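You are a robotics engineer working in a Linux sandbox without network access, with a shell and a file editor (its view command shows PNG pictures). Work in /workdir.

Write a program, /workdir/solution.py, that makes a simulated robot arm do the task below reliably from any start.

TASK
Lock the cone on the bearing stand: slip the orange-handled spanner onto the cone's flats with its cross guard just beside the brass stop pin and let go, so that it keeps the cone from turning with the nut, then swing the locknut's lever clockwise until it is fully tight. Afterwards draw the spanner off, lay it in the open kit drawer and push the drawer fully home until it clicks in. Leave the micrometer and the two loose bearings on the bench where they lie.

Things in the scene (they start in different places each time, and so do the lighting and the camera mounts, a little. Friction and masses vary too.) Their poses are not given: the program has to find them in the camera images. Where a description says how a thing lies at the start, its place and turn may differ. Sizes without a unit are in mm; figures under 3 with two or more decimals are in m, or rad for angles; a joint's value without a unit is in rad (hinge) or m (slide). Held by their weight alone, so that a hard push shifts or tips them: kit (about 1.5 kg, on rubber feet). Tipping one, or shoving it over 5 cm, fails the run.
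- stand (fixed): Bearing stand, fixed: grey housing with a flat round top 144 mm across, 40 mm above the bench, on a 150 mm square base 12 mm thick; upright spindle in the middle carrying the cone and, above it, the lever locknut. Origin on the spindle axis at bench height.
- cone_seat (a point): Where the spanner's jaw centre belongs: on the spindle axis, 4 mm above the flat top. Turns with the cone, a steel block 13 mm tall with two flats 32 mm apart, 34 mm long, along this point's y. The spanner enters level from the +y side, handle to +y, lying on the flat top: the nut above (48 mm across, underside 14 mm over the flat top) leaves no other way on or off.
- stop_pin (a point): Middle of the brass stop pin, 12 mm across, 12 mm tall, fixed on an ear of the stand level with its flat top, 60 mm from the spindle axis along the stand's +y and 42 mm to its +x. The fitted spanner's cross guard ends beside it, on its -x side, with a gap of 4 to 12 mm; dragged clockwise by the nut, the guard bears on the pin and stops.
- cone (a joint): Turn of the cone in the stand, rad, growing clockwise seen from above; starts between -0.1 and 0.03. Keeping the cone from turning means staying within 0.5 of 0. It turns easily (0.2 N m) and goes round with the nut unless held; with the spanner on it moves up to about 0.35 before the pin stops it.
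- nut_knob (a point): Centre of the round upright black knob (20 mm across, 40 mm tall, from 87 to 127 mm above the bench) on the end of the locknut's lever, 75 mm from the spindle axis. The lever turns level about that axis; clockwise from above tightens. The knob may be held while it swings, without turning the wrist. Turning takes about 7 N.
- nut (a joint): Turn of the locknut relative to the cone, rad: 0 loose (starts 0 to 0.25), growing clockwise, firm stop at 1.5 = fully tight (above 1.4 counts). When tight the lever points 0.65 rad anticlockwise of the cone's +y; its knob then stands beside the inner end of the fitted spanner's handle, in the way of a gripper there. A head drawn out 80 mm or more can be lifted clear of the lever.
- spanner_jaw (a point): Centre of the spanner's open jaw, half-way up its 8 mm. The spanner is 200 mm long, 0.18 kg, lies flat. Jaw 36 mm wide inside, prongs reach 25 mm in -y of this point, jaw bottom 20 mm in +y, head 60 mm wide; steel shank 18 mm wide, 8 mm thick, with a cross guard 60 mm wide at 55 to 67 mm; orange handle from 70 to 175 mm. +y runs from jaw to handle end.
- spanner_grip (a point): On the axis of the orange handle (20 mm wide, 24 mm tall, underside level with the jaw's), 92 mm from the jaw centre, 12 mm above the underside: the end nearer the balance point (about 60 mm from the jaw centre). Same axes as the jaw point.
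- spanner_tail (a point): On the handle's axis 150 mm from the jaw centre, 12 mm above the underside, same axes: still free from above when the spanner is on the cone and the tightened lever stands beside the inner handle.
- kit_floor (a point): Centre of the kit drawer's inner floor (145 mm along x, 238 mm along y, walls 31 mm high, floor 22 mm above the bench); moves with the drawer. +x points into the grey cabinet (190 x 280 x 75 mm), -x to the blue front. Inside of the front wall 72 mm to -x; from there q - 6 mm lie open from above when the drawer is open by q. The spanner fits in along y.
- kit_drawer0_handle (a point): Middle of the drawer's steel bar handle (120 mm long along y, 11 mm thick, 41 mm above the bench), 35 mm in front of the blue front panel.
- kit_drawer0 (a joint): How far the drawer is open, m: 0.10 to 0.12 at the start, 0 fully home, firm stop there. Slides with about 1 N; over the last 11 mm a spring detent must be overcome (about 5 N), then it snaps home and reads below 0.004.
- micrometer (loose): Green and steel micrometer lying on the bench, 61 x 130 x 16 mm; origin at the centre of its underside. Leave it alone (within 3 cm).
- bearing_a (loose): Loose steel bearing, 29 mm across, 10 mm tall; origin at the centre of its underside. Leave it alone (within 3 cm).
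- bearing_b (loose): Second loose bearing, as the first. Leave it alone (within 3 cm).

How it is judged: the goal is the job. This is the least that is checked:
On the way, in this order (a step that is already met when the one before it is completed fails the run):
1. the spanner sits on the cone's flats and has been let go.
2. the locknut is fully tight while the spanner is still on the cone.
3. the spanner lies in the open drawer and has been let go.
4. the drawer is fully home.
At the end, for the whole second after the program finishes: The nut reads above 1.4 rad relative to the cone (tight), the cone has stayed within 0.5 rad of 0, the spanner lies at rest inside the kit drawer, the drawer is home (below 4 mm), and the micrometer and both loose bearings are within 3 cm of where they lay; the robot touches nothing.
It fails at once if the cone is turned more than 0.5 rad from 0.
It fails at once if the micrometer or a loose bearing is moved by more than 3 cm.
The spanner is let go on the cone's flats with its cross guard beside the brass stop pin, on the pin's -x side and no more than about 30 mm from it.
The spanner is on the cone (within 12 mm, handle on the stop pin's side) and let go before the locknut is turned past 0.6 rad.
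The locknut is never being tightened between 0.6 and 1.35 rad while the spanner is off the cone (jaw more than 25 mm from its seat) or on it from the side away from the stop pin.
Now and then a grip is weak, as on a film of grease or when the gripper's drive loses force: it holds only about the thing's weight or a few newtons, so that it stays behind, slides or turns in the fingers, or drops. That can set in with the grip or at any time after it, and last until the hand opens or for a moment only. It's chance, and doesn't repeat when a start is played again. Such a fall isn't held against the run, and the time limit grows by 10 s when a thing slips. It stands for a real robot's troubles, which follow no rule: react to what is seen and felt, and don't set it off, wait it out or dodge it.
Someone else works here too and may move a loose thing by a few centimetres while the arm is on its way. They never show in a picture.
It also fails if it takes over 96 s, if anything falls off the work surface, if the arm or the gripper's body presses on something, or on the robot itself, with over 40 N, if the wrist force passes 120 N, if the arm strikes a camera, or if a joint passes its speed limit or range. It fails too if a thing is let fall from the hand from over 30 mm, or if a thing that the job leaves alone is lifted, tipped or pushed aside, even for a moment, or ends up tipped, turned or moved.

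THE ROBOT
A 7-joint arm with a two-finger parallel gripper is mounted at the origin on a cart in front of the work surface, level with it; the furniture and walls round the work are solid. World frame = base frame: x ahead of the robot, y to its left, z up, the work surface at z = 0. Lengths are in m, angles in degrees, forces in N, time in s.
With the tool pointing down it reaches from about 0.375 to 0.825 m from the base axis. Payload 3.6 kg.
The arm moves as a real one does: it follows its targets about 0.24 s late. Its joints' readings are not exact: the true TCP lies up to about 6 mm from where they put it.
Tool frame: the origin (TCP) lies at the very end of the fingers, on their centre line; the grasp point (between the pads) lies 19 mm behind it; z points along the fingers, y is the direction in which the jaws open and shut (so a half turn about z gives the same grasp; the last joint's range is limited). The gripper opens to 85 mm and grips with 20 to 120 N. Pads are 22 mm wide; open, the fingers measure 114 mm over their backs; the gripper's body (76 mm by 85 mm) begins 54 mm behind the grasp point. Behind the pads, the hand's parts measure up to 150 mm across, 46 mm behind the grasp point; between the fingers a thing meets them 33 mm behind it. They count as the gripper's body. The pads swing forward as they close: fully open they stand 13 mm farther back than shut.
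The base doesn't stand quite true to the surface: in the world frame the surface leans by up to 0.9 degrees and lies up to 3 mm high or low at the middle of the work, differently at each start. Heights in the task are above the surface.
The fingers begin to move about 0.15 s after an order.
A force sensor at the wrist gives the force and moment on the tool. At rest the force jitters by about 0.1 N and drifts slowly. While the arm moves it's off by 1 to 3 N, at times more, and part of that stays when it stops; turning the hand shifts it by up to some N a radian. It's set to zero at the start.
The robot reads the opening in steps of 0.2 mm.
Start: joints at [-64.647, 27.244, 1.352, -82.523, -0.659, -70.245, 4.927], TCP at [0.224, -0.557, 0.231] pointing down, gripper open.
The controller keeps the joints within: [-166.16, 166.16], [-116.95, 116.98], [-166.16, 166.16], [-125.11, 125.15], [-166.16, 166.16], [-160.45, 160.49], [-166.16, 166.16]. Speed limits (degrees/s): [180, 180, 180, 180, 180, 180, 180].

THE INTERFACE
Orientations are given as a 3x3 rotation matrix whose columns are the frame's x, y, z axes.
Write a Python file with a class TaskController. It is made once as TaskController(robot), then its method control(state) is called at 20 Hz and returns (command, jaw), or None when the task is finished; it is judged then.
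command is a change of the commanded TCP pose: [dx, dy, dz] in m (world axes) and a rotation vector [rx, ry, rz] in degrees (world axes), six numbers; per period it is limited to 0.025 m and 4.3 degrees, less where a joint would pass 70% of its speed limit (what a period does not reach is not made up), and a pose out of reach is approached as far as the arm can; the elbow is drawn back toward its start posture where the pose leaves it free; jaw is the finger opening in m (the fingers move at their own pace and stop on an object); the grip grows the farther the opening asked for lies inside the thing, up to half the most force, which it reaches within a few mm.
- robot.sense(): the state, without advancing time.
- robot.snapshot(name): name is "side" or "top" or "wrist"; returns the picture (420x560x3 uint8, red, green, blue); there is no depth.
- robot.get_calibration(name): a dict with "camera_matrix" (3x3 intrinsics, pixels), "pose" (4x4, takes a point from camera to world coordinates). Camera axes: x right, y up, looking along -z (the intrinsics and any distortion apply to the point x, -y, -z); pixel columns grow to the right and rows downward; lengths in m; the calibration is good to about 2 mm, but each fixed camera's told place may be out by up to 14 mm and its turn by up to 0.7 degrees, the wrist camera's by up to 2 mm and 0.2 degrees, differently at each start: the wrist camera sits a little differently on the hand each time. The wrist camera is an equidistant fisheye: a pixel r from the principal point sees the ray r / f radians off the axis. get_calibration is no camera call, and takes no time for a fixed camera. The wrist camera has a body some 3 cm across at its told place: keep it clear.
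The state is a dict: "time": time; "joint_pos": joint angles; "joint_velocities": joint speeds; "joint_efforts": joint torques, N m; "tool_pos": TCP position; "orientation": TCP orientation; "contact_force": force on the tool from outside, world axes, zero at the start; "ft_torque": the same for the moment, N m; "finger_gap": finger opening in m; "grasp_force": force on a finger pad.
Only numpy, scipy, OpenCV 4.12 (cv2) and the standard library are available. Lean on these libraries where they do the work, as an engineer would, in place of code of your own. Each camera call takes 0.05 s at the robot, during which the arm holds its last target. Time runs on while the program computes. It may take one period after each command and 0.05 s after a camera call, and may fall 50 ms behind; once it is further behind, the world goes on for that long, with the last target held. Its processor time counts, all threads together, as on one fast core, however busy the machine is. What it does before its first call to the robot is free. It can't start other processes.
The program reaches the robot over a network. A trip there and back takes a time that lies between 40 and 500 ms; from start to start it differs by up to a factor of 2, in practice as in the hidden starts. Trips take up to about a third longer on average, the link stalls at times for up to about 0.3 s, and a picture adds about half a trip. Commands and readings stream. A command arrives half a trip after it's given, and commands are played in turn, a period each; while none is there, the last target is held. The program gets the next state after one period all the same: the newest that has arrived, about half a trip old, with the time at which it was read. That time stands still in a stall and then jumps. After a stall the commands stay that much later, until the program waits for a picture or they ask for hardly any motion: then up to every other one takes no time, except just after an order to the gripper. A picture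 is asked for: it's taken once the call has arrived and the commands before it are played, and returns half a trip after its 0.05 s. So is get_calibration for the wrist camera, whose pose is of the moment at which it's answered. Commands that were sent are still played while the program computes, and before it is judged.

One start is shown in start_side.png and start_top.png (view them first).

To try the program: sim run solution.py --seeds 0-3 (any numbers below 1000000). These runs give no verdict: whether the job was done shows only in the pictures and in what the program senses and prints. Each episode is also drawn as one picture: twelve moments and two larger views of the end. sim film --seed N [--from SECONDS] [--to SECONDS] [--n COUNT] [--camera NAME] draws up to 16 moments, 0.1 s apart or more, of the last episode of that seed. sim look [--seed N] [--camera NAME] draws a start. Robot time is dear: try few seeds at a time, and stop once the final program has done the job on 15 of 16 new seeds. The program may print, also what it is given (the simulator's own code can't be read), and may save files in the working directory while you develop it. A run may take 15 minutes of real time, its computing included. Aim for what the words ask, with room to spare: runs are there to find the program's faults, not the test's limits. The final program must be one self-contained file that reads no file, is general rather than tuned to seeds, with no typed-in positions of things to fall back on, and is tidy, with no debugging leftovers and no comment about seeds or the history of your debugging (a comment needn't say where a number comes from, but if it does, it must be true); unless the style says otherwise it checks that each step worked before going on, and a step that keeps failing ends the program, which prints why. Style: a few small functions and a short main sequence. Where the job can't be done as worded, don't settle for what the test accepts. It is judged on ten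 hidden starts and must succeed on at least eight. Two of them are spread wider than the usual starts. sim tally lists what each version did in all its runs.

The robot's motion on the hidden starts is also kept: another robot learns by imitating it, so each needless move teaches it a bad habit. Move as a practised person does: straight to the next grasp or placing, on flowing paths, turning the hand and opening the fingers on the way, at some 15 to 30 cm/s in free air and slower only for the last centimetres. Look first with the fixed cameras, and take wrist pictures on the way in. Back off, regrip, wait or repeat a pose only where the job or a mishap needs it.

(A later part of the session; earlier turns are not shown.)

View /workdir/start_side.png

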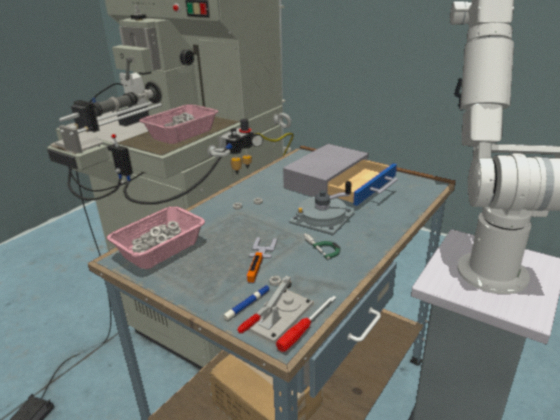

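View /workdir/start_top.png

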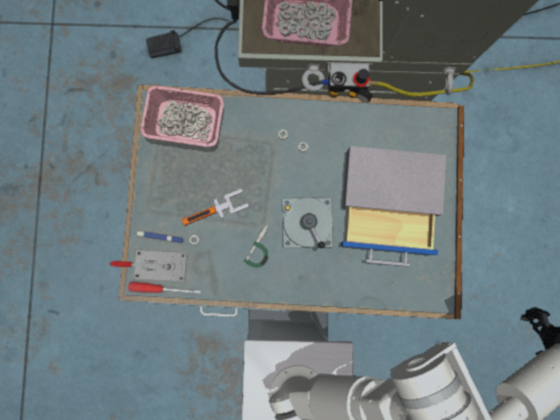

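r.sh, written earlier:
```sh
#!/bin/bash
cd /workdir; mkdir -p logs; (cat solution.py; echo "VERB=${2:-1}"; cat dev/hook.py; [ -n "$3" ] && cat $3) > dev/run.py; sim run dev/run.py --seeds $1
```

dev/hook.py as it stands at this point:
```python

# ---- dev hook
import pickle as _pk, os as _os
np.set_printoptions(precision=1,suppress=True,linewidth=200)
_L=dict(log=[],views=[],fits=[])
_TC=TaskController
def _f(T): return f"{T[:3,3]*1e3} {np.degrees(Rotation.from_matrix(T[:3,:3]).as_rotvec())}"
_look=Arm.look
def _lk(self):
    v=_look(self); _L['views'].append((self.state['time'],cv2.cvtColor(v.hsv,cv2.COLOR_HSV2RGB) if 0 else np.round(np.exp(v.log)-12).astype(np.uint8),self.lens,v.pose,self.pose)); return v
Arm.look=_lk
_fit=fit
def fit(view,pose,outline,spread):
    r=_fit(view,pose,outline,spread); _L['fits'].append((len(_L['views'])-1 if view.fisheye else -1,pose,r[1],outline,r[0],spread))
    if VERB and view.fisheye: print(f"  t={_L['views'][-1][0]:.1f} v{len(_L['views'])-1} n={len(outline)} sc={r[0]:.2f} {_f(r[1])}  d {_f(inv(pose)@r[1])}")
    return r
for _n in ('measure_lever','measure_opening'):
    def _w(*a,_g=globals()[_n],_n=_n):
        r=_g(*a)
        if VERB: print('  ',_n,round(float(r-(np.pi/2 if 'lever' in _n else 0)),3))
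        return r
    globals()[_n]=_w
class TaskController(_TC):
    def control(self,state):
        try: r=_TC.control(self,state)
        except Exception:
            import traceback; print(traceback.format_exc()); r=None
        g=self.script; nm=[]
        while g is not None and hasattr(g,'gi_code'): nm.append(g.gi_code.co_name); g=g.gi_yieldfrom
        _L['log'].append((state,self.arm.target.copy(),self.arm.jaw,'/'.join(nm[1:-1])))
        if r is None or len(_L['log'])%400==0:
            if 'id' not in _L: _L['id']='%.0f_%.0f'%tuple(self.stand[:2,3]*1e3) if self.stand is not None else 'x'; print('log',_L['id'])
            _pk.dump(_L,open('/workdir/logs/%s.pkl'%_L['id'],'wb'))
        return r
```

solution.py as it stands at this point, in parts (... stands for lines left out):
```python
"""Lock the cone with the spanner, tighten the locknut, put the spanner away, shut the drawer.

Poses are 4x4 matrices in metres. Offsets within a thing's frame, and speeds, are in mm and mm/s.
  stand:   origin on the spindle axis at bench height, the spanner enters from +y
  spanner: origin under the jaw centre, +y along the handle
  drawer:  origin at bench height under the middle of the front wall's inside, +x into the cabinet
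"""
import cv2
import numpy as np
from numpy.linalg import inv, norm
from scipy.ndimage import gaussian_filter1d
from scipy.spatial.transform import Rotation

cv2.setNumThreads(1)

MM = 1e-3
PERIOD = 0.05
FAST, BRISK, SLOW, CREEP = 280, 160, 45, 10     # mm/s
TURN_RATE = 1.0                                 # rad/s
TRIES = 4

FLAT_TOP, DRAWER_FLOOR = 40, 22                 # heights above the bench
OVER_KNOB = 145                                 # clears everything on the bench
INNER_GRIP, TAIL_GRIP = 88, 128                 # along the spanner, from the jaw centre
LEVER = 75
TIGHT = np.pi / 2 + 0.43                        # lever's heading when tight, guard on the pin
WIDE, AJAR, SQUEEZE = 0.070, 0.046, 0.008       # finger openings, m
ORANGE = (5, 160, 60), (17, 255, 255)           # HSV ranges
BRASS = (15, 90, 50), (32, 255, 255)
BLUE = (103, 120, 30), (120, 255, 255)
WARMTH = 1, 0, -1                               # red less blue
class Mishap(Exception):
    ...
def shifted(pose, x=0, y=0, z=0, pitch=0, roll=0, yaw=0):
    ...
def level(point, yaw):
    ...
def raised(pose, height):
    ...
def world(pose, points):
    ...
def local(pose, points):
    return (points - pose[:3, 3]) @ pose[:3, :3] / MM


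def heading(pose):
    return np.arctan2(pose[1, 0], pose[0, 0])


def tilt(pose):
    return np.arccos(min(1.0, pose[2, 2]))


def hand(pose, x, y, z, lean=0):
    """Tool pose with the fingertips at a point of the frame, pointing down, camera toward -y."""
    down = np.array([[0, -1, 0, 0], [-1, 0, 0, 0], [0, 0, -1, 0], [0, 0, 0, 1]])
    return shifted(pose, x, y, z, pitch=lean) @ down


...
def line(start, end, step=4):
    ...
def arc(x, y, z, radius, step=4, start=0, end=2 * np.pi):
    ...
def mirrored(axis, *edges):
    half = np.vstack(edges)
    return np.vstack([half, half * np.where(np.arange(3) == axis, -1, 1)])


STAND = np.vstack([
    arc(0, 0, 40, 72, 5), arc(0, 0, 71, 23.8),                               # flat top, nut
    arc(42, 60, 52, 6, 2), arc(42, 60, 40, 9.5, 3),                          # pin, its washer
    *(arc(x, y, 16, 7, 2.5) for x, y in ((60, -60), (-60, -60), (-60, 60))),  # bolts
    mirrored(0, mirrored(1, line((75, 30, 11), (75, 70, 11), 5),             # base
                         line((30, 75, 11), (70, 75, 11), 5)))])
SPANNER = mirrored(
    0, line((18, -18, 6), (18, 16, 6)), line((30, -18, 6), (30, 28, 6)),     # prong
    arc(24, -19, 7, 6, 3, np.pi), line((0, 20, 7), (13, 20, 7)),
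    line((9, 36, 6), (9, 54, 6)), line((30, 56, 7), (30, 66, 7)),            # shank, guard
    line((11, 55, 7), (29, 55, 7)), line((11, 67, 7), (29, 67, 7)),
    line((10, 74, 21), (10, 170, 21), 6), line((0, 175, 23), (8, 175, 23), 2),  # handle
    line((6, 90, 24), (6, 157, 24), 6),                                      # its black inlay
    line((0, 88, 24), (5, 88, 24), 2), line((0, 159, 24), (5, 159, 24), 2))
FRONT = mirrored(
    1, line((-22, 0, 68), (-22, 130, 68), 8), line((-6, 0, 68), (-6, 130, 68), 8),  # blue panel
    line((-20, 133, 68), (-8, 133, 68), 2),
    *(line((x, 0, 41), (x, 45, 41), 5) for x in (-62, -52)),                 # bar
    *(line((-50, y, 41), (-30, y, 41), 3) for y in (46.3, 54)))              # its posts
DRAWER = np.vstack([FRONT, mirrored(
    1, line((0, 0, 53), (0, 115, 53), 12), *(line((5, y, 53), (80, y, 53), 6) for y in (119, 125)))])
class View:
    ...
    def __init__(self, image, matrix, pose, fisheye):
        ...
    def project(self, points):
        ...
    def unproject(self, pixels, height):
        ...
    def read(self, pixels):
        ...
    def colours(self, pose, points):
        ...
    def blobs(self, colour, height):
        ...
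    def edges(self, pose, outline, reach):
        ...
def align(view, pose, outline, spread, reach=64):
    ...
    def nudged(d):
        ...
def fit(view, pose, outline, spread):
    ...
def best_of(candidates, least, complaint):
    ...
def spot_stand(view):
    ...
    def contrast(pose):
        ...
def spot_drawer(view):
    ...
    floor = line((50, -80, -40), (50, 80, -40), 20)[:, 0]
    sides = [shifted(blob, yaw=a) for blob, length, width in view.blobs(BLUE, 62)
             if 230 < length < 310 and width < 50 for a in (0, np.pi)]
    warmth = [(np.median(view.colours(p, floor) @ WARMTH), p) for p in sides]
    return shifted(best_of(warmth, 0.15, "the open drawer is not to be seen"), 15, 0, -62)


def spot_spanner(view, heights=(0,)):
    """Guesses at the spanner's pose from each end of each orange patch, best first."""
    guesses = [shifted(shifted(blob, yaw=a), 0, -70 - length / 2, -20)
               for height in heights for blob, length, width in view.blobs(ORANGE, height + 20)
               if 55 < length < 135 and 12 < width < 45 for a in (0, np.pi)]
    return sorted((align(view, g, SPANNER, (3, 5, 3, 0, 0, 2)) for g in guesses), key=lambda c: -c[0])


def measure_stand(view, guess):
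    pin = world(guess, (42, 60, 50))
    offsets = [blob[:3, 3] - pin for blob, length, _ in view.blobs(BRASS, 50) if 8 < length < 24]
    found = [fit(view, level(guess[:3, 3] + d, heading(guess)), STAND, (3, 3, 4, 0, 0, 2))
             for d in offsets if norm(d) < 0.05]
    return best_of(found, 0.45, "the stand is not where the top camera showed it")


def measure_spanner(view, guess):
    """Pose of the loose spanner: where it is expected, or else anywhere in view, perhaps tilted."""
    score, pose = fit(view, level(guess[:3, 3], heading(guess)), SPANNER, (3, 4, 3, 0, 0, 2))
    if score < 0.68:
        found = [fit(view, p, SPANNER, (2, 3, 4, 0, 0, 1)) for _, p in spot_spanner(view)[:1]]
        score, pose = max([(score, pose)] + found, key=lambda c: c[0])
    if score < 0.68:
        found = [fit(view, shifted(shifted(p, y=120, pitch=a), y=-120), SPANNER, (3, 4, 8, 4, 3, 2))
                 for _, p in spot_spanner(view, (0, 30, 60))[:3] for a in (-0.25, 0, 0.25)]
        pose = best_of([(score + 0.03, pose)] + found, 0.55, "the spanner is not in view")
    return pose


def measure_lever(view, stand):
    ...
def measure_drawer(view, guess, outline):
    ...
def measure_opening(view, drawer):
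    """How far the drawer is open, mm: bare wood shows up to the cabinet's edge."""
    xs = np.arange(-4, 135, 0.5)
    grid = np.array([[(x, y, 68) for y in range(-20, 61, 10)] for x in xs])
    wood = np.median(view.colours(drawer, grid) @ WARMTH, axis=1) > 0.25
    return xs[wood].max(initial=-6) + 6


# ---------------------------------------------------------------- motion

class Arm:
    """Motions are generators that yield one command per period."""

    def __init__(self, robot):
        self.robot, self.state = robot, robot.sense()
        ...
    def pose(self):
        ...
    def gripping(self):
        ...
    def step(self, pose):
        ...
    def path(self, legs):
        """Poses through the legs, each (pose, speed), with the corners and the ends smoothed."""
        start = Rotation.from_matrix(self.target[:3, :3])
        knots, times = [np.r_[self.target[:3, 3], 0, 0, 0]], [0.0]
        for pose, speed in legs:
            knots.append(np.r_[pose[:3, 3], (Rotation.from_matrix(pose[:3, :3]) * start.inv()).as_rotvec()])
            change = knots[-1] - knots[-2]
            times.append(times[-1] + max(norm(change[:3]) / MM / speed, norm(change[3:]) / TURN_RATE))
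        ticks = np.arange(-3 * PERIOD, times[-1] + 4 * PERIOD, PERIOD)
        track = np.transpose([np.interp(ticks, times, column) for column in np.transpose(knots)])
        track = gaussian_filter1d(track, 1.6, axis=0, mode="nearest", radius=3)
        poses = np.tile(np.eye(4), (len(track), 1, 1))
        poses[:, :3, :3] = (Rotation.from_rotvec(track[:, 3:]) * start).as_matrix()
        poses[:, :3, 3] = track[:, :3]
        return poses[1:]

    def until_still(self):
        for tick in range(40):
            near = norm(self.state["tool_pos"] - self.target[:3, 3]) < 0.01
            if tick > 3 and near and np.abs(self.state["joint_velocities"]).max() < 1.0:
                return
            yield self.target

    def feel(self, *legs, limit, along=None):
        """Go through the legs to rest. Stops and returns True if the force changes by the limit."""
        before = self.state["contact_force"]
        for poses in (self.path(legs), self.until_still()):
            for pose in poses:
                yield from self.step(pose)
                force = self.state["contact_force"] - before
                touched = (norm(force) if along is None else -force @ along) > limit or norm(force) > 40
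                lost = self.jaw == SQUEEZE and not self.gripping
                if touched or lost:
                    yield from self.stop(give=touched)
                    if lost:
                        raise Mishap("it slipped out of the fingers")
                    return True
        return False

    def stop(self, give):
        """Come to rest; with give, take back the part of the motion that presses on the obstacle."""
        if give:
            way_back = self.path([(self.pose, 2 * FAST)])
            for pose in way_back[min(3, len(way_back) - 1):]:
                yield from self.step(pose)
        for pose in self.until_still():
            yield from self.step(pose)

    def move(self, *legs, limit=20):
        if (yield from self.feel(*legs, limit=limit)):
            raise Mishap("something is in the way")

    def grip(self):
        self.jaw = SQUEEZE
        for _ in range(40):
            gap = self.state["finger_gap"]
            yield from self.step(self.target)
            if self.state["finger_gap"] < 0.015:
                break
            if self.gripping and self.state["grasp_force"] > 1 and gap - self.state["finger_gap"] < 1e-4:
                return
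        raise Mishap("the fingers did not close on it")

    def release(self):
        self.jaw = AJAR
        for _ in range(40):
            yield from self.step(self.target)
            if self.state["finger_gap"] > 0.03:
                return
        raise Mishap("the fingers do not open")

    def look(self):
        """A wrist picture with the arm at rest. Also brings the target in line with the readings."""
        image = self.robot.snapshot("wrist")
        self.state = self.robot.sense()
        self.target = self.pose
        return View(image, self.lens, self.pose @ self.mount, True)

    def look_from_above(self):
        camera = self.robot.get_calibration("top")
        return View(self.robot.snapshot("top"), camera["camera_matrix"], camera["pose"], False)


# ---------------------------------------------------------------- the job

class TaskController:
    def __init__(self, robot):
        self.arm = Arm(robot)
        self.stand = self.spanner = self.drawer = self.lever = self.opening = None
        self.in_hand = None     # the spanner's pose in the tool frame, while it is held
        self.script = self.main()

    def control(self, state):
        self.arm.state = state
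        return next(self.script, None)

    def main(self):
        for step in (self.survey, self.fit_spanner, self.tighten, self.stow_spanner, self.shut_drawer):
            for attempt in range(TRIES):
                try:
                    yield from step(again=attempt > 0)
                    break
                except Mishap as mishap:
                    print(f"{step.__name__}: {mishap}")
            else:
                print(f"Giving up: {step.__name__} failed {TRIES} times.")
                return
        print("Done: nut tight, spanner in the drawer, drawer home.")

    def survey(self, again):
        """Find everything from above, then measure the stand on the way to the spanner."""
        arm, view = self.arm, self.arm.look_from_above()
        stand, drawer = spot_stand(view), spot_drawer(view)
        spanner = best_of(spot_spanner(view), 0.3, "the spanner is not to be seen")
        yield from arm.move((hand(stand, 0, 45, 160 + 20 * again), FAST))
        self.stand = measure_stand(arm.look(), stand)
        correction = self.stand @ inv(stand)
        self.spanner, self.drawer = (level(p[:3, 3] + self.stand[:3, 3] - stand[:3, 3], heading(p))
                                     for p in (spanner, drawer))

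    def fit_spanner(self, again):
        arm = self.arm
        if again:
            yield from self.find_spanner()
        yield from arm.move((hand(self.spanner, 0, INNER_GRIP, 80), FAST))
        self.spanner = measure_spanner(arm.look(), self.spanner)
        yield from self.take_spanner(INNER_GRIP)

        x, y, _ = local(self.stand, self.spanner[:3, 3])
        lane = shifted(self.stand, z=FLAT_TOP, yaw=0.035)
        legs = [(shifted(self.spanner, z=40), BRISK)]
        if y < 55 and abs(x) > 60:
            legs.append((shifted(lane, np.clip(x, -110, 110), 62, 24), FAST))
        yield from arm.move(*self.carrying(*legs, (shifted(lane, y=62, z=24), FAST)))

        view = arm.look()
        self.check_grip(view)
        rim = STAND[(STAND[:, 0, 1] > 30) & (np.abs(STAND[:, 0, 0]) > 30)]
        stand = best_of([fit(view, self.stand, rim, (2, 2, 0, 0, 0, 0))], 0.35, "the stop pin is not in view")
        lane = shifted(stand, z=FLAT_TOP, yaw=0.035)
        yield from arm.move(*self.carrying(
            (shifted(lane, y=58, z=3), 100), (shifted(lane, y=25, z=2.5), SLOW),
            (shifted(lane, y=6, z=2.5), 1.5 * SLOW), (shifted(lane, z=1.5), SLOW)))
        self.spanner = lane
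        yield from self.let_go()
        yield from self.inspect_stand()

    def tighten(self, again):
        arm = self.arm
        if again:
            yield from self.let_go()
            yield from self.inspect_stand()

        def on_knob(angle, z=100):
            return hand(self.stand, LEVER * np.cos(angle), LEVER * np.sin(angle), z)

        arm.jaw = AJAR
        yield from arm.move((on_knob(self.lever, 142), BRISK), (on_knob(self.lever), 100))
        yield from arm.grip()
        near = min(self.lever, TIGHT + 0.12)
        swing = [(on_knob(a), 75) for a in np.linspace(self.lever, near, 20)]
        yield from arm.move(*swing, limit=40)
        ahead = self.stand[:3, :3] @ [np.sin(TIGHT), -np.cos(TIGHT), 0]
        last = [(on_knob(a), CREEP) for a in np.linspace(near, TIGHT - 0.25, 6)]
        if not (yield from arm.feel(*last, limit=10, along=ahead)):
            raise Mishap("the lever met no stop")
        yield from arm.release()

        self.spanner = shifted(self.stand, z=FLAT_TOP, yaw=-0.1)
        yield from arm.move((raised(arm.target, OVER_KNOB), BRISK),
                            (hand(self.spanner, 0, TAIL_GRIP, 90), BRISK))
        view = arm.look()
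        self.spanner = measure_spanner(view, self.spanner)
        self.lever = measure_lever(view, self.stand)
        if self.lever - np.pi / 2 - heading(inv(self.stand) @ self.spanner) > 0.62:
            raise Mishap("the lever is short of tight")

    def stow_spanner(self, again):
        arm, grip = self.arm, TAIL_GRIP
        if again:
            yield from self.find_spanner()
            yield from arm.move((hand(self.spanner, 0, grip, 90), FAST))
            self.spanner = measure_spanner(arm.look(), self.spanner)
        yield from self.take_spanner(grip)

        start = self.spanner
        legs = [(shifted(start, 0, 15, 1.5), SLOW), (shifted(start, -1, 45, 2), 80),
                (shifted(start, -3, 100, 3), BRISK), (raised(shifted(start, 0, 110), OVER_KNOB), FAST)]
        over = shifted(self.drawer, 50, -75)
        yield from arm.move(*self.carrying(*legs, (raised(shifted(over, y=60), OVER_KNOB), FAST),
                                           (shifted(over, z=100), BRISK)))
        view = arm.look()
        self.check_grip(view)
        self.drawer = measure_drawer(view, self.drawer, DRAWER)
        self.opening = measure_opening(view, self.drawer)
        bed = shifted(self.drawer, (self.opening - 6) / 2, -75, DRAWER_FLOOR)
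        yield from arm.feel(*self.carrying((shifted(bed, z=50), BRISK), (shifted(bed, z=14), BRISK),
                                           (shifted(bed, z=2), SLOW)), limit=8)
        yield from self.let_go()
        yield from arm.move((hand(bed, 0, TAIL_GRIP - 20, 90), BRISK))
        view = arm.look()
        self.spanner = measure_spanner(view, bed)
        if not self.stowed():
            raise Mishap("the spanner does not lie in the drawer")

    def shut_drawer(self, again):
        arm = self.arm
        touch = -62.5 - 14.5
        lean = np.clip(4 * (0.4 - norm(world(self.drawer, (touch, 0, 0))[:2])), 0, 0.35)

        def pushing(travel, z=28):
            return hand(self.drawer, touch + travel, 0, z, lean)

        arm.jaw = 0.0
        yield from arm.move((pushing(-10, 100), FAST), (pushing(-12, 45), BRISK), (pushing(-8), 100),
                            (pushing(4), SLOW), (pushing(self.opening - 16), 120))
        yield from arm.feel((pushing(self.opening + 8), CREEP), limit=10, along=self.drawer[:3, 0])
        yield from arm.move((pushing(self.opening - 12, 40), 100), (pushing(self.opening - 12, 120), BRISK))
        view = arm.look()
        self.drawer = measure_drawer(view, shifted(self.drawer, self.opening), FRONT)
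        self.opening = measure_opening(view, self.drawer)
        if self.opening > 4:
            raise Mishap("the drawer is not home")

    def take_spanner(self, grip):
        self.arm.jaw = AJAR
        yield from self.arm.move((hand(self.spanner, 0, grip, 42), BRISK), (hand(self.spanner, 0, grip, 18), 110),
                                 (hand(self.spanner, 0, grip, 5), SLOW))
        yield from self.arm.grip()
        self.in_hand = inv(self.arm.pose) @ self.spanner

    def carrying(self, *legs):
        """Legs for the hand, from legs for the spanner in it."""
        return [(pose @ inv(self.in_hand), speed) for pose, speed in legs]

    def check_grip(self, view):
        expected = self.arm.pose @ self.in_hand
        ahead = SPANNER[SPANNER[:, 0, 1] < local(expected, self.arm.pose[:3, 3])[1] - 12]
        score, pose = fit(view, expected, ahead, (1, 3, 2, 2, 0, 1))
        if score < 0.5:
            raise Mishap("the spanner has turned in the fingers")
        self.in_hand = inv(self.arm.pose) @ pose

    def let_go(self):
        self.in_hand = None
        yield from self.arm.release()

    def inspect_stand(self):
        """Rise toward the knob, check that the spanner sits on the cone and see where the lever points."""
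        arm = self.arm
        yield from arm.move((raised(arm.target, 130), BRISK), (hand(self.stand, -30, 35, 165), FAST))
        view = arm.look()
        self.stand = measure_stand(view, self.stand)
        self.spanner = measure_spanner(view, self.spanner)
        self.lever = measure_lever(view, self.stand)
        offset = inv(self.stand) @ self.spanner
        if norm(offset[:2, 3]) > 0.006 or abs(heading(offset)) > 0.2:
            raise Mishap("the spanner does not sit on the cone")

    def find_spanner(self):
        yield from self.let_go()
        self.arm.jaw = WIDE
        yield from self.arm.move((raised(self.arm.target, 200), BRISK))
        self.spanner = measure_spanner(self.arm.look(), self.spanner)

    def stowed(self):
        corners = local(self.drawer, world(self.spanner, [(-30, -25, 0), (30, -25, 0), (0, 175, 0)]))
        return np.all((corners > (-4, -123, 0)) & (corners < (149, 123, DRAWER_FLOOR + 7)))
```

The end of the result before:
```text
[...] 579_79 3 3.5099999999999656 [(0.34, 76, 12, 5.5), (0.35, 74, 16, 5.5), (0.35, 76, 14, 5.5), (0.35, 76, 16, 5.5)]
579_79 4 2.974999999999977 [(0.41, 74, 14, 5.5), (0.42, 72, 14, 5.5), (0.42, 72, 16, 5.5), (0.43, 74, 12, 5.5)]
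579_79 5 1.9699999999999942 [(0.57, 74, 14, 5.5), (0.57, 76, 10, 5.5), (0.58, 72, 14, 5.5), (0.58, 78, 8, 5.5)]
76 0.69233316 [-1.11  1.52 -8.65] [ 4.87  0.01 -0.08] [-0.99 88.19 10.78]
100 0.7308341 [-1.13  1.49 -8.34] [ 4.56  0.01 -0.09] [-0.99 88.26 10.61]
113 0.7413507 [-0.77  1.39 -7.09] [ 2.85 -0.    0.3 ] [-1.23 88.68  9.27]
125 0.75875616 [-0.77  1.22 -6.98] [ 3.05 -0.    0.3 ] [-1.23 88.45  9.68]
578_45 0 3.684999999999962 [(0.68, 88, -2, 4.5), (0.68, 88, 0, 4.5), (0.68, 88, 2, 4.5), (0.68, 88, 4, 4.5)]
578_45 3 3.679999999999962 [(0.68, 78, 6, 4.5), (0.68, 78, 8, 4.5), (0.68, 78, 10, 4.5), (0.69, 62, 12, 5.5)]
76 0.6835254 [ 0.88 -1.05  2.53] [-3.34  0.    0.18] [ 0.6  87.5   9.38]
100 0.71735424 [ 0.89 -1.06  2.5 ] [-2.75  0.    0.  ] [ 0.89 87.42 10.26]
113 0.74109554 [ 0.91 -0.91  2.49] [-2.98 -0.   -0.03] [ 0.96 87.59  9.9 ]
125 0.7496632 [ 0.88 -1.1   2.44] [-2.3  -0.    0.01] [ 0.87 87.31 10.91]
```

```bash
cd /workdir; python3 - <<'E'
s=open('solution.py').read()
def cut(a,b,new):
    global s
    i=s.index(a); j=s.index(b,i) if b else len(s); s=s[:i]+new+s[j:]
s=s.replace("FAST, BRISK, SLOW, CREEP = 280, 160, 45, 10 ","FAST, BRISK, SLOW, CREEP = 280, 160, 45, 22 ").replace("TURN_RATE = 1.0 ","TURN_RATE = 1.2 ")
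s=s.replace('''def hand(pose, x, y, z, lean=0):''','''def hand(pose, x, y, z, lean=0, yaw=0):''').replace("pitch=lean) @ down","pitch=lean, yaw=yaw) @ down")
s=s.replace('''def tilt(pose):
    return np.arccos(min(1.0, pose[2, 2]))
''','''def drooped(spanner, pivot, angle):
    """The spanner turned head down about the point of its handle at pivot."""
    return shifted(shifted(spanner, 0, pivot, 15, pitch=angle), 0, -pivot, -15)
''')
cut("FRONT = mirrored(","\n\n# ------",'''SEATED_SPANNER = SPANNER[SPANNER[:, 0, 1] > 32]                              # not under the nut
LEVER_ARM = mirrored(1, line((28, 5.5, 74), (58, 5.5, 88), 3))
DRAWER = mirrored(
    1, *(line((x, 0, 68), (x, 130, 68), 10) for x in (-22, -6)),             # blue front
    line((-20, 133, 68), (-8, 133, 68), 2),
    *(line((x, 0, 41), (x, 45, 41), 5) for x in (-62, -52)),                 # bar
    *(line((-50, y, 41), (-30, y, 41), 2.5) for y in (46.3, 54)),            # its posts
    line((0, 0, 53), (0, 115, 53), 12),                                      # walls
    *(line((2, y, 53), (26, y, 53)) for y in (119, 125)))
''')
s=s.replace("align(view, g, SPANNER, (3, 5, 3, 0, 0, 2))","align(view, g, SPANNER, (3, 5, 0, 0, 0, 2))")
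s=s.replace("def spot_spanner(view, heights=(0,)):","def spot_spanner(view, heights):")
cut("def measure_spanner","# ---------------------------------------------------------------- motion",'''def measure_spanner(view, guess, outline=SPANNER):
    """Pose of the spanner out of the hand: where expected, or elsewhere in view, perhaps tilted."""
    starts = [level(guess[:3, 3], heading(guess))]
    starts += [pose for _, pose in spot_spanner(view, [guess[2, 3] / MM])[:1]]
    found = [fit(view, pose, outline, (3, 4, 3, 0, 0, 2)) for pose in starts]
    if max(score for score, _ in found) < 0.72:
        starts = [drooped(pose, 120, angle) for _, pose in spot_spanner(view, (0, 25, 50, 75))[:4]
                  for angle in (-0.3, -0.12, 0.12, 0.3)]
        tilted = [fit(view, pose, SPANNER, (3, 4, 8, 4, 4, 2)) for pose in starts]
        found += [(score - 0.04, pose) for score, pose in tilted]
    return best_of(found, 0.58, "the spanner is not in view")


def measure_hold(view, expected, grip):
    """Pose of the spanner in the fingers, where it may have slid or drooped."""
    outline = SPANNER[SPANNER[:, 0, 1] < grip + 30]
    found = [fit(view, expected, outline, (1, 3, 2, 2, 0, 1))]
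    if found[0][0] < 0.68:
        starts = [shifted(drooped(expected, grip, angle), y=-slide)
                  for angle in np.arange(0, 1.3, 0.15) for slide in (0, 15, 30)]
        rough = sorted((align(view, pose, outline, (1, 6, 4, 4, 0, 1)) for pose in starts), key=lambda c: -c[0])
        found += [fit(view, pose, outline, (1, 3, 2, 2, 0, 1)) for _, pose in rough[:2]]
    return best_of(found, 0.5, "the spanner is out of place in the fingers")


def measure_lever(view, stand):
    """Heading of the lever in the stand's frame: a straight arm that ends in a black knob."""
    knob = np.vstack([arc(LEVER, 0, z, r, 3)[:, 0] for z, r in ((95, 7), (107, 9.5), (119, 8))])
    angles = np.arange(TIGHT - 0.4, TIGHT + 2.1, 0.01)
    turns = Rotation.from_rotvec(np.outer(angles, [0, 0, 1])).as_matrix().swapaxes(1, 2)
    shade = gaussian_filter1d(view.colours(stand, knob @ turns).mean((1, 2)), 1.5)
    darkness = np.median(shade) - shade
    arms = (LEVER_ARM @ turns[:, None]).reshape(-1, 2, 3)
    straight = view.edges(stand, arms, 4)[0][:, 4].reshape(len(angles), -1).mean(1)
    near = np.abs(angles - angles[np.argmax(straight * np.clip(darkness, 0, 0.6))]) < 0.1
    if darkness[near].max() < 0.3:
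        raise Mishap("the lever's knob is not to be seen")
    return angles[near][darkness[near].argmax()]


def measure_drawer(view, guess):
    """Pose of the open drawer, found from its blue front."""
    fronts = [local(guess, blob[:3, 3])[0] for blob, length, _ in view.blobs(BLUE, 68) if length > 80]
    found = [fit(view, shifted(guess, x + 14, y), DRAWER, (2, 5, 2, 0, 0, 1))
             for x in fronts if abs(x) < 80 for y in (-12, 0, 12)]
    return best_of(found, 0.45, "the drawer is not in view")


def bare_wood(view, drawer):
    """The places along the drawer's x, mm, at which its wood shows from above."""
    xs = np.arange(-130, 135, 0.5)
    grid = np.stack(np.meshgrid(xs, np.arange(-20, 61, 10), [68], indexing="ij"), -1)[:, :, 0]
    return xs[np.median(view.colours(drawer, grid) @ WARMTH, axis=1) > 0.25]


''')
s=s.replace("np.arange(-3 * PERIOD, times[-1] + 4 * PERIOD, PERIOD)","np.arange(-4 * PERIOD, times[-1] + 5 * PERIOD, PERIOD)").replace('track, 1.6, axis=0, mode="nearest", radius=3','track, 2.2, axis=0, mode="nearest", radius=4')
cut("    def until_still","    def grip(self)",'''    def until_still(self):
        """The present target, for as long as the arm is still catching up with it."""
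        for _ in range(40):
            before = self.state
            yield self.target
            elapsed = self.state["time"] - before["time"]
            if norm(self.state["tool_pos"] - before["tool_pos"]) < 0.012 * elapsed:
                return

    def feel(self, *legs, limit, along=None, settle=True):
        """Go through the legs. Stops short and returns True if the force rises by the limit."""
        before = self.state["contact_force"]
        for pose in chain(self.path(legs), self.until_still() if settle else ()):
            yield from self.step(pose)
            force = self.state["contact_force"] - before
            if self.jaw == SQUEEZE and not self.gripping:
                yield from self.halt()
                raise Mishap("it slipped out of the fingers")
            if (norm(force) if along is None else -force @ along) > limit or norm(force) > 40:
                yield from self.halt(give_way=True)
                return True
        return False

    def halt(self, give_way=False):
        """Come to rest, if asked taking back the part of the motion that presses on an obstacle."""
        way_back = self.path([(self.pose, 1.5 * FAST)])[2:] if give_way else ()
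        for pose in chain(way_back, self.until_still()):
            yield from self.step(pose)

    def move(self, *legs, settle=True):
        if (yield from self.feel(*legs, limit=18, settle=settle)):
            raise Mishap("something is in the way")

''')
s=s.replace('import cv2\n','from itertools import chain\n\nimport cv2\n',1)
cut("    def look(self)","# ---------------------------------------------------------------- the job",'''    def glance(self):
        """A wrist picture. While the arm moves, it is true only of what the hand holds."""
        image = self.robot.snapshot("wrist")
        self.state = self.robot.sense()
        return View(image, self.lens, self.pose @ self.mount, True)

    def look(self):
        """A wrist picture with the arm at rest. Also brings the target in line with the readings."""
        view = self.glance()
        self.target = self.pose
        return view

    def look_from(self, name):
        camera = self.robot.get_calibration(name)
        return View(self.robot.snapshot(name), camera["camera_matrix"], camera["pose"], False)


''')
cut("class TaskController",None,'''class TaskController:
    def __init__(self, robot):
        self.arm = Arm(robot)
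        self.stand = self.spanner = self.drawer = None      # poses
        self.free_spot = None                               # where the spanner first lay
        self.lever = self.opening = None                    # rad, mm
        self.in_hand, self.droop = None, 0.0                # the held spanner, as if level, in the tool frame
        self.script = self.main()

    def control(self, state):
        self.arm.state = state
        return next(self.script, None)

    def main(self):
        for step in (self.survey, self.fit_spanner, self.tighten, self.stow_spanner, self.shut_drawer):
            for retry in range(TRIES):
                try:
                    yield from step(retry)
                    break
                except Mishap as mishap:
                    print(f"{step.__name__}: {mishap}")
            else:
                print(f"Giving up: {step.__name__} failed {TRIES} times.")
                return
        print("Done: nut tight, spanner in the drawer, drawer home.")

    # The five steps. Each ends with a check and can be started again after a mishap.

    def survey(self, retry):
        """Find everything from above, then measure the stand on the way to the spanner."""
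        view = self.arm.look_from("top")
        stand, drawer = spot_stand(view), spot_drawer(view)
        spanner = best_of(spot_spanner(view, [0]), 0.55, "the spanner is not to be seen")
        yield from self.arm.move((hand(stand, 0, 45, 160 + 20 * retry), FAST))
        self.stand = measure_stand(self.arm.look(), stand)
        top_error = self.stand[:3, 3] - stand[:3, 3]
        self.spanner, self.drawer = (level(p[:3, 3] + top_error, heading(p)) for p in (spanner, drawer))

    def fit_spanner(self, retry):
        """Slide the spanner along the flat top onto the cone and let go."""
        arm = self.arm
        if retry:
            yield from self.find_spanner()
        yield from self.hover(INNER_GRIP)
        if self.free_spot is None:
            self.free_spot = self.spanner
        yield from self.take_spanner(INNER_GRIP)
        stand, legs = self.stand, []
        if not self.on_cone(30):
            stand = yield from self.bring_to_stand()
            legs = [(shifted(seat(stand), y=60, z=3), 100), (shifted(seat(stand), y=28, z=2), SLOW)]
        yield from arm.move(*self.carrying(*legs, (shifted(seat(stand), z=1.5), 1.3 * SLOW)))
        self.spanner = seat(stand)
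        yield from self.let_go()
        yield from self.inspect_stand()

    def tighten(self, retry):
        """Swing the knob round to the nut's stop, the hand turning with it."""
        arm = self.arm
        if retry:
            yield from arm.release()
            yield from self.inspect_stand()

        def on_knob(angle, z=100):
            return hand(self.stand, LEVER * np.cos(angle), LEVER * np.sin(angle), z, yaw=angle - TIGHT)

        yield from arm.move((on_knob(self.lever, 148), BRISK), (on_knob(self.lever), 100))
        yield from arm.grip()
        swing = [(on_knob(a), 80 if a > TIGHT + 0.05 else CREEP) for a in np.arange(self.lever, TIGHT - 0.3, -0.04)]
        yield from arm.feel(*swing, limit=17, along=self.stand[:3, :3] @ [np.sin(TIGHT), -np.cos(TIGHT), 0])
        yield from arm.release()

        self.spanner = shifted(self.stand, z=FLAT_TOP, yaw=-0.1)
        yield from arm.move((raised(arm.target, OVER_KNOB + 5), BRISK),
                            (hand(self.spanner, 0, TAIL_GRIP - 10, 100), BRISK),
                            (hand(self.spanner, 0, TAIL_GRIP, 85), BRISK))
        view = arm.look()
        self.spanner = measure_spanner(view, self.spanner, SEATED_SPANNER)
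        self.lever = measure_lever(view, self.stand)
        if self.lever > TIGHT + 0.06:
            raise Mishap("the lever is short of tight")

    def stow_spanner(self, retry):
        """Draw the spanner off by its tail and lay it in the drawer."""
        arm, grip = self.arm, TAIL_GRIP
        if retry:
            yield from self.find_spanner()
            if norm(local(self.stand, world(self.spanner, (0, INNER_GRIP, 0)))[:2]) > 150:
                grip = INNER_GRIP
            yield from self.hover(grip)
            if self.stowed():
                return
        yield from self.take_spanner(grip)
        yield from arm.move(*self.way_up(OVER_KNOB), settle=False)
        self.check_hold(arm.glance())
        if self.droop > 0.15:
            raise Mishap("the spanner droops in the fingers")

        yield from arm.move(*self.carrying((shifted(self.drawer, 45, -60, OVER_KNOB), FAST)))
        view = arm.look()
        self.check_hold(view)
        self.drawer = measure_drawer(view, self.drawer)
        self.opening = bare_wood(view, self.drawer).max(initial=0) + 6
        if self.opening < 80:
            raise Mishap("the drawer is not open far enough")
        bed = shifted(self.drawer, (self.opening - 6) / 2, -75, DRAWER_FLOOR)
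        yield from self.lay(bed)
        yield from arm.move((hand(bed, 0, grip, 60), BRISK), (hand(bed, -20, 100, 95), BRISK))
        self.spanner = measure_spanner(arm.look(), bed)
        if not self.stowed():
            raise Mishap("the spanner does not lie in the drawer")

    def shut_drawer(self, retry):
        """Push the bar with the shut fingers until the drawer is home."""
        arm, touch = self.arm, -70      # the fingertips' x at which they meet the bar
        lean = np.clip(4 * (0.4 - norm(world(self.drawer, (touch, 0, 0))[:2])), 0, 0.35)  # for reach

        def pushing(travel, z=28):
            return hand(self.drawer, touch + travel, 0, z, lean)

        arm.jaw = 0.0
        home = self.opening + 2 + 3 * retry
        yield from arm.move((pushing(-14, 100), FAST), (pushing(-16, 40), BRISK), (pushing(-8), 100),
                            (pushing(4), SLOW), (pushing(self.opening - 14), 120), (pushing(home), CREEP))
        yield from arm.move((pushing(home - 10, 40), 100), (pushing(home - 10, 130), BRISK))
        if len(bare_wood(arm.look(), shifted(self.drawer, self.opening))) > 2:
            raise Mishap("the drawer is not home")

    # Handling the spanner

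    def hover(self, grip):
        yield from self.arm.move((hand(self.spanner, 0, grip, 80), FAST))
        outline = SEATED_SPANNER if self.on_cone(30) else SPANNER
        self.spanner = measure_spanner(self.arm.look(), self.spanner, outline)

    def take_spanner(self, grip):
        self.arm.jaw = AJAR
        yield from self.arm.move(*((hand(self.spanner, 0, grip, z), speed)
                                   for z, speed in ((48, BRISK), (18, 110), (7, SLOW))))
        yield from self.arm.grip()
        self.in_hand, self.droop = inv(self.arm.pose) @ self.spanner, 0.0

    def carrying(self, *legs):
        """Legs for the hand, from legs for the spanner in it."""
        return [(pose @ inv(self.in_hand), speed) for pose, speed in legs]

    def way_up(self, height):
        """Legs that lift the held spanner to a height, first drawing it off if it is under the nut."""
        self.spanner = start = self.arm.target @ self.in_hand
        legs = []
        if self.on_cone(55):
            out = local(start, self.stand[:3, 3])[1]
            legs = [(shifted(start, x, out + y, z), speed) for x, y, z, speed
                    in ((0, 15, 2.5, SLOW), (-1, 45, 3, 80), (-3, 100, 4, BRISK)) if out + y > 0]
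            start = shifted(start, y=out + 112)
        return self.carrying(*legs, (raised(level(start[:3, 3], heading(start)), height), 220))

    def check_hold(self, view):
        """See how the spanner lies in the fingers."""
        tool = self.arm.pose
        expected = tool @ self.in_hand
        pose = measure_hold(view, expected, local(expected, tool[:3, 3])[1])
        self.droop = np.arcsin(local(expected, expected[:3, 3] + MM * pose[:3, 1])[2])
        if self.droop > 0:
            pose = drooped(pose, local(pose, world(tool, (0, 0, -8)))[1], -self.droop)
        self.in_hand = inv(tool) @ level(pose[:3, 3], heading(pose))

    def bring_to_stand(self):
        """Carry the spanner in front of the cone. Returns the stand's pose as seen from there."""
        front = shifted(seat(self.stand), y=62, z=28)
        x, y, _ = local(self.stand, self.spanner[:3, 3])
        round_the_knob = [(shifted(front, np.clip(x, -110, 110), z=20), FAST)] if y < 50 and abs(x) > 60 else []
        yield from self.arm.move(*self.way_up(self.spanner[2, 3] / MM + 55),
                                 *self.carrying(*round_the_knob, (shifted(front, z=25), FAST), (front, BRISK)))
        view = self.arm.look()
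        self.check_hold(view)
        rim = STAND[(STAND[:, 0, 1] > 30) & (np.abs(STAND[:, 0, 0]) > 33)]
        return best_of([fit(view, self.stand, rim, (2.5, 2.5, 0, 0, 0, 0))], 0.4, "the stop pin is not in view")

    def lay(self, bed):
        """Lower the spanner onto a level bed and let go. A drooping one is laid down about its tips."""
        reach = local(self.in_hand, np.zeros(3))[1] + 25
        angles = np.linspace(self.droop, 0, 4) if self.droop > 0.1 else [0]
        poses = [shifted(bed, y=reach * (np.cos(a) - 1), z=reach * np.sin(a) + 2) for a in angles]
        legs = [(shifted(poses[0], z=z), BRISK) for z in (55, 14) if poses[0][2, 3] + z * MM < 0.16]
        yield from self.arm.feel(*self.carrying(*legs, *((pose, SLOW) for pose in poses)), limit=15)
        self.spanner = self.arm.pose @ self.in_hand
        if local(bed, self.spanner[:3, 3])[2] > 15:
            raise Mishap("the spanner has met something on its way down")
        yield from self.let_go()

    def let_go(self):
        self.in_hand = None
        yield from self.arm.release()

    def inspect_stand(self):
        """Rise toward the knob, check that the spanner sits on the cone and see where the lever points."""
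        arm = self.arm
        yield from arm.move((raised(arm.target, max(90, arm.target[2, 3] / MM + 45)), BRISK),
                            (hand(self.stand, -45, 20, 165, yaw=1.0), FAST))
        view = arm.look()
        self.stand = measure_stand(view, self.stand)
        self.spanner = measure_spanner(view, self.spanner, SEATED_SPANNER)
        self.lever = measure_lever(view, self.stand)
        if not self.on_cone(5):
            raise Mishap("the spanner does not sit on the cone")

    def find_spanner(self):
        """After a mishap: put the spanner down if it is still held, find it and go over it."""
        arm = self.arm
        if self.in_hand is not None and arm.gripping:
            yield from arm.move(*self.way_up(OVER_KNOB), *self.carrying((raised(self.free_spot, OVER_KNOB), FAST)))
            yield from self.lay(self.free_spot)
        if arm.jaw == SQUEEZE:
            yield from self.let_go()
        yield from arm.move((raised(arm.target, 190), BRISK))
        arm.jaw = WIDE
        try:
            self.spanner = measure_spanner(arm.look(), self.spanner)
        except Mishap:
            spotted = [c for name in ("top", "side") for c in spot_spanner(arm.look_from(name), (0, 40))]
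            self.spanner = best_of(spotted, 0.5, "the spanner is not to be seen")
        yield from arm.move((raised(hand(self.spanner, 0, 100, 0), 170), FAST), settle=False)

    def on_cone(self, within):
        """Whether the jaw lies on the flat top, facing the cone and within some mm of its seat."""
        offset = inv(seat(self.stand)) @ self.spanner
        x, y, z = offset[:3, 3] / MM
        return abs(x) < 6 and abs(y) < within and abs(z) < 9 and abs(heading(offset)) < 0.25

    def stowed(self):
        corners = local(self.drawer, world(self.spanner, [(-30, -25, 0), (30, -25, 0), (0, 175, 0)]))
        return np.all((corners > (-5, -124, 10)) & (corners < (150, 124, DRAWER_FLOOR + 9)))
''')
s=s.replace('''def hand(pose''','''def seat(stand):
    """The spanner's pose on the cone, taking the cone in the middle of its starting range."""
    return shifted(stand, z=FLAT_TOP, yaw=0.035)


def hand(pose''',1)
open('solution.py','w').write(s)
h=open('dev/hook.py').read().replace("Arm.look","Arm.glance").replace("('measure_lever','measure_opening')","('measure_lever',)")
h=h.replace("class TaskController(_TC):\n","""class TaskController(_TC):
    def check_hold(self,view):
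        a=self.in_hand; _TC.check_hold(self,view)
        print('  hold t=%.1f droop %.1f'%(self.arm.state['time'],np.degrees(self.droop)),_f(inv(a)@self.in_hand),'sc %.2f'%_L['fits'][-1][4],'open',self.opening)
""")
open('dev/hook.py','w').write(h)
E
dev/r.sh 1-3
```

```text
seed 1: ran (43.71 s, 0.63 s of it while the program computed)
  peaks (forces smoothed over 0.04 s; joint_speed as a share of its limit): {'wrist_N': 26.36, 'joint_speed': 0.4}
  printed:
      t=3.8 v0 n=284 sc=0.58 [577.3  46.4  -0. ] [-0.  -0.  15.2]  d [ 0.4  0.4 -0. ] [-0.  -0.   0.3]
      t=5.6 v1 n=156 sc=0.79 [493.  214.1  -0.7] [  0.  -0. -16.]  d [-2.  -0.5 -0.7] [0.  0.  0.1]
      t=5.6 v1 n=156 sc=0.79 [492.9 213.9   0. ] [ -0.   0. -16.]  d [ 0.1 -0.1  0.1] [-0.  0. -0.]
      t=9.8 v2 n=114 sc=0.77 [558.  105.7  69.6] [-2.7 -0.3 17.3]  d [ 0.6 -1.   2.6] [-2.6 -0.  -0. ]
      hold t=9.8 droop -2.6 [ 0.6 -1.   2.6] [ 0.  -0.1 -0. ] sc 0.77 open None
      t=9.8 v2 n=102 sc=0.59 [575.5  44.4  -0. ] [-0.  -0.  15.2]  d [-2.3 -1.4  0. ] [ 0. -0. -0.]
      t=14.5 v3 n=284 sc=0.60 [575.   44.5   0.9] [-0.  -0.  15.4]  d [0.3 0.5 0.9] [-0.   0.   0.2]
      t=14.5 v3 n=98 sc=0.88 [575.2  44.4  39.5] [-0. -0. 17.]  d [-0.3  0.  -0.5] [-0.   0.  -0.2]
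      t=14.5 v3 n=98 sc=0.88 [575.5  44.   40.5] [ 0.  0. 17.]  d [ 0.1 -0.3  0.6] [ 0.   0.  -0.1]
       measure_lever 2.11
    log 575_45
      t=22.5 v4 n=98 sc=0.86 [576.7  46.2  37.9] [0.  0.  9.6]  d [ 1.9  1.3 -2.9] [ 0.  -0.  -0.1]
      t=22.5 v4 n=98 sc=0.85 [576.6  46.   37.9] [-0.  -0.   9.6]  d [ 0.2  0.8 -2.9] [-0.  -0.   0.1]
       measure_lever 0.36
      t=26.5 v5 n=140 sc=0.84 [558.6 154.6 136.3] [-1.1  0.1  9.8]  d [-0.5 -0.6  1.6] [-1.1 -0.   0.1]
      hold t=26.5 droop -1.1 [-0.5 -0.6  1.6] [ 0.  -0.2  0.1] sc 0.84 open None
      t=29.2 v6 n=140 sc=0.89 [ 433.5 -316.5  145.3] [-0.9  0.1  3. ]  d [-0.1 -0.3  1.1] [-0.9  0.  -0.1]
      hold t=29.2 droop -0.9 [-0.1 -0.3  1.1] [-0.1 -0.2 -0.1] sc 0.89 open None
      t=29.2 v6 n=176 sc=0.57 [ 388.5 -266.5    4.6] [0.  0.  3.2]  d [-1.3  4.3  4.6] [ 0.  0. -0.]
      t=29.2 v6 n=176 sc=0.57 [ 388.6 -266.5    5.1] [0.  0.  3.4]  d [-1.3 -7.8  5.2] [0.  0.  0.1]
      t=29.2 v6 n=176 sc=0.57 [ 388.8 -266.5    5.2] [0.  0.  3.4]  d [ -1.  -19.8   5.2] [ 0.  -0.   0.2]
      t=32.9 v7 n=156 sc=0.86 [ 443.8 -339.    24.7] [-0.  -0.   3.4]  d [ 2.4 -0.5 -1.9] [-0.  -0.   0.2]
      t=32.9 v7 n=156 sc=0.86 [ 443.8 -339.    24.7] [-0.  -0.   3.5]  d [ 0.2  0.3 -1.9] [-0. -0.  0.]
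    shut_drawer: something is in the way
    Done: nut tight, spanner in the drawer, drawer home.
seed 2: ran (56.25 s, 0.69 s of it while the program computed)
  peaks (forces smoothed over 0.04 s; joint_speed as a share of its limit): {'wrist_N': 21.4, 'joint_speed': 0.27}; upsets: ['spanner was moved 19 mm at 4.3 s']
  printed:
      t=3.7 v0 n=284 sc=0.61 [564.   11.2  -4.4] [  0.   -0.  -11.6]  d [ 2.4  0.8 -4.4] [ 0.  -0.   2.3]
      t=5.7 v1 n=156 sc=0.81 [639.4 212.9   1.2] [0.  0.  1.3]  d [  9.2 -13.8   5.6] [0.  0.  0.3]
      t=5.7 v1 n=156 sc=0.81 [639.5 212.8   1.1] [0.  0.  1.3]  d [ 0.2 -0.7  5.5] [ 0.  -0.   0.1]
      t=9.8 v2 n=114 sc=0.75 [574.1  72.9  62.9] [ 0.8 -0.1 -8.9]  d [-0.1 -0.2 -0.8] [0.8 0.  0.7]
      hold t=9.8 droop 0.8 [-0.1 -0.4  0.4] [-0.1 -0.   0.7] sc 0.75 open None
      t=9.8 v2 n=102 sc=0.58 [560.5   9.9  -4.4] [  0.   -0.  -11.6]  d [-3.2 -2.   0. ] [-0. -0. -0.]
    fit_spanner: something is in the way
      t=18.0 v3 n=156 sc=0.85 [639.5 213.2   1.2] [-0.  -0.   1.1]  d [ 0.1  0.6 -2.9] [-0.   0.  -0.2]
      t=18.0 v3 n=156 sc=0.86 [639.3 213.1  -0.3] [0. 0. 1.]  d [ 0.5  0.6 -4.4] [0.  0.  0.1]
      t=20.1 v4 n=156 sc=0.82 [639.1 212.6   0.6] [0. 0. 1.]  d [-0.3 -0.6  0.9] [ 0. -0.  0.]
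      t=20.1 v4 n=156 sc=0.82 [639.  212.4   1.1] [0.  0.  0.9]  d [ 0.1 -0.1  1.4] [ 0. -0. -0.]
    log 564_11
      t=24.2 v5 n=114 sc=0.76 [574.2  71.8  63.9] [ 0.2 -0.1 -9.4]  d [-0.1 -0.4  0.4] [ 0.2 -0.   0.2]
      hold t=24.2 droop 0.2 [-0.1 -0.5  0.7] [-0.   0.   0.2] sc 0.76 open None
      t=24.2 v5 n=102 sc=0.57 [560.7  10.4  -4.4] [  0.   -0.  -11.6]  d [-3.1 -1.5  0. ] [-0. -0. -0.]
    fit_spanner: something is in the way
      t=32.6 v6 n=156 sc=0.85 [639.4 213.7   1.1] [0.  0.  1.2]  d [ 0.1  0.6 -2.9] [ 0.  -0.  -0.1]
      t=32.6 v6 n=156 sc=0.85 [639.2 213.7  -0. ] [0. 0. 1.]  d [-0.3  0.6 -4. ] [ 0.   0.  -0.1]
      t=34.5 v7 n=156 sc=0.82 [639.1 213.1   0.8] [0.  0.  1.1]  d [-0.1 -0.6  0.8] [ 0.  -0.   0.1]
      t=34.5 v7 n=156 sc=0.82 [639.3 213.    1.3] [0.  0.  1.2]  d [ 0.1 -0.1  1.3] [ 0. -0. -0.]
      t=38.6 v8 n=114 sc=0.75 [574.2  71.5  63.3] [ 0.7 -0.1 -9.4]  d [-0.  -0.6 -0.1] [0.7 0.  0.2]
      hold t=38.6 droop 0.7 [-0.  -0.8  0.9] [-0.   0.   0.2] sc 0.75 open None
      t=38.6 v8 n=102 sc=0.56 [561.1  10.6  -4.4] [  0.   -0.  -11.6]  d [-2.8 -1.2  0. ] [-0. -0. -0.]
    fit_spanner: something is in the way
      t=47.1 v9 n=156 sc=0.84 [639.5 213.8   0.9] [0.  0.  1.1]  d [ 0.1  0.7 -3. ] [ 0.  -0.  -0.2]
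      t=47.1 v9 n=156 sc=0.85 [639.2 214.1  -0.3] [-0. -0.  1.]  d [-0.3  0.6 -4.2] [-0. -0. -0.]
      t=49.0 v10 n=156 sc=0.82 [639.2 213.1   1.3] [-0.  -0.   1.1]  d [-0.1 -1.1  1.6] [-0. -0.  0.]
      t=49.0 v10 n=156 sc=0.82 [639.2 213.    1.5] [0.  0.  1.1]  d [ 0.1 -0.5  1.8] [0. 0. 0.]
      t=53.1 v11 n=114 sc=0.75 [574.2  71.9  63.1] [ 0.8 -0.1 -9.4]  d [-0.1 -0.2 -0.3] [ 0.7 -0.   0.2]
      hold t=53.1 droop 0.7 [-0.1 -0.4  0.8] [-0.   0.   0.2] sc 0.75 open None
      t=53.1 v11 n=102 sc=0.57 [560.9  10.4  -4.4] [  0.   -0.  -11.6]  d [-2.9 -1.5  0. ] [-0. -0. -0.]
    fit_spanner: something is in the way
    Giving up: fit_spanner failed 4 times.
seed 3: ran (45.79 s, 0.72 s of it while the program computed)
  peaks (forces smoothed over 0.04 s; joint_speed as a share of its limit): {'wrist_N': 40.98, 'joint_speed': 0.34}; upsets: ['spanner was moved 25 mm at 2.9 s']
  printed:
      t=3.6 v0 n=284 sc=0.62 [533.3 -33.8  -5. ] [-0.  -0.   3.8]  d [ 1.4  2.2 -5. ] [-0.  -0.   0.4]
      t=5.8 v1 n=156 sc=0.24 [580.  162.3   7. ] [ -0.    0.  -27.5]  d [-10.  -12.5  12. ] [-0. -0. -2.]
      t=5.8 v1 n=156 sc=0.78 [580.6 189.9   0.9] [  0.   -0.  -25.6]  d [ 1.3 -0.9  5.9] [ 0.  -0.   0.3]
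      t=10.2 v2 n=114 sc=0.79 [524.9  28.6  62. ] [-1.3  0.1  6.1]  d [-0.6 -0.2 -0.1] [-1.3  0.   0.2]
      hold t=10.2 droop -1.3 [-0.6 -0.2 -0.1] [ 0.  -0.2  0.2] sc 0.79 open None
      t=10.2 v2 n=102 sc=0.67 [530.8 -34.9  -5. ] [-0.  -0.   3.8]  d [-2.5 -0.9  0. ] [-0. -0.  0.]
    fit_spanner: something is in the way
      t=19.2 v3 n=156 sc=0.85 [583.3 192.1  -2.8] [  0.   -0.  -25.6]  d [ 0.5  1.9 -7.4] [ 0.  -0.   0.1]
      t=19.2 v3 n=156 sc=0.85 [582.8 192.2  -2.2] [ -0.    0.  -25.6]  d [-1.   1.6 -6.8] [-0.   0.  -0.4]
      t=21.2 v4 n=156 sc=0.81 [582.  191.   -0.8] [  0.   -0.  -25.7]  d [-0.2 -1.4  1.4] [ 0.   0.  -0.2]
      t=21.2 v4 n=156 sc=0.81 [582.1 191.2  -0.7] [  0.   -0.  -25.7]  d [ 0.4 -0.2  1.5] [0.  0.  0.1]
    log 533_-34
      t=25.6 v5 n=114 sc=0.78 [525.5  26.4  63.7] [-0.9  0.1  5.9]  d [-0.3 -0.6  1.4] [-0.8 -0.   0.1]
      hold t=25.6 droop -0.8 [-0.3 -0.6  1.4] [ 0.  -0.1  0.1] sc 0.78 open None
      t=25.6 v5 n=102 sc=0.66 [530.7 -34.9  -5. ] [-0.  -0.   3.8]  d [-2.6 -0.9  0. ] [-0. -0.  0.]
    fit_spanner: something is in the way
    fit_spanner: something is in the way
      t=36.0 v6 n=156 sc=0.84 [582.6 192.2  -2.6] [ -0.    0.  -25.7]  d [ 0.1  1.9 -7.1] [-0.  0. -0.]
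      t=36.0 v6 n=156 sc=0.84 [582.3 192.4  -1.1] [  0.    0.  -25.8]  d [-0.   0.9 -5.6] [ 0.  0. -0.]
      t=38.0 v7 n=156 sc=0.81 [582.  191.   -0.8] [  0.   -0.  -25.5]  d [ 0.  -1.4  1.9] [ 0.  -0.   0.1]
      t=38.0 v7 n=156 sc=0.81 [582.1 191.   -0.9] [ -0.    0.  -25.5]  d [0.2 0.1 1.8] [-0.   0.   0.1]
      t=42.4 v8 n=114 sc=0.79 [525.7  27.   64. ] [-1.   0.   5.8]  d [-0.4 -0.4  1.6] [-1.  0.  0.]
      hold t=42.4 droop -1.0 [-0.4 -0.4  1.6] [ 0.  -0.1  0. ] sc 0.79 open None
      t=42.4 v8 n=102 sc=0.67 [530.9 -35.2  -5. ] [-0.  -0.   3.8]  d [-2.5 -1.2  0. ] [-0. -0.  0.]
    fit_spanner: something is in the way
    Giving up: fit_spanner failed 4 times.
seed 1 drawn, picture: /workdir/pics/film_27_1.png
seed 2 drawn, picture: /workdir/pics/film_27_2.png
seed 3 drawn, picture: /workdir/pics/film_27_3.png
3 run
```

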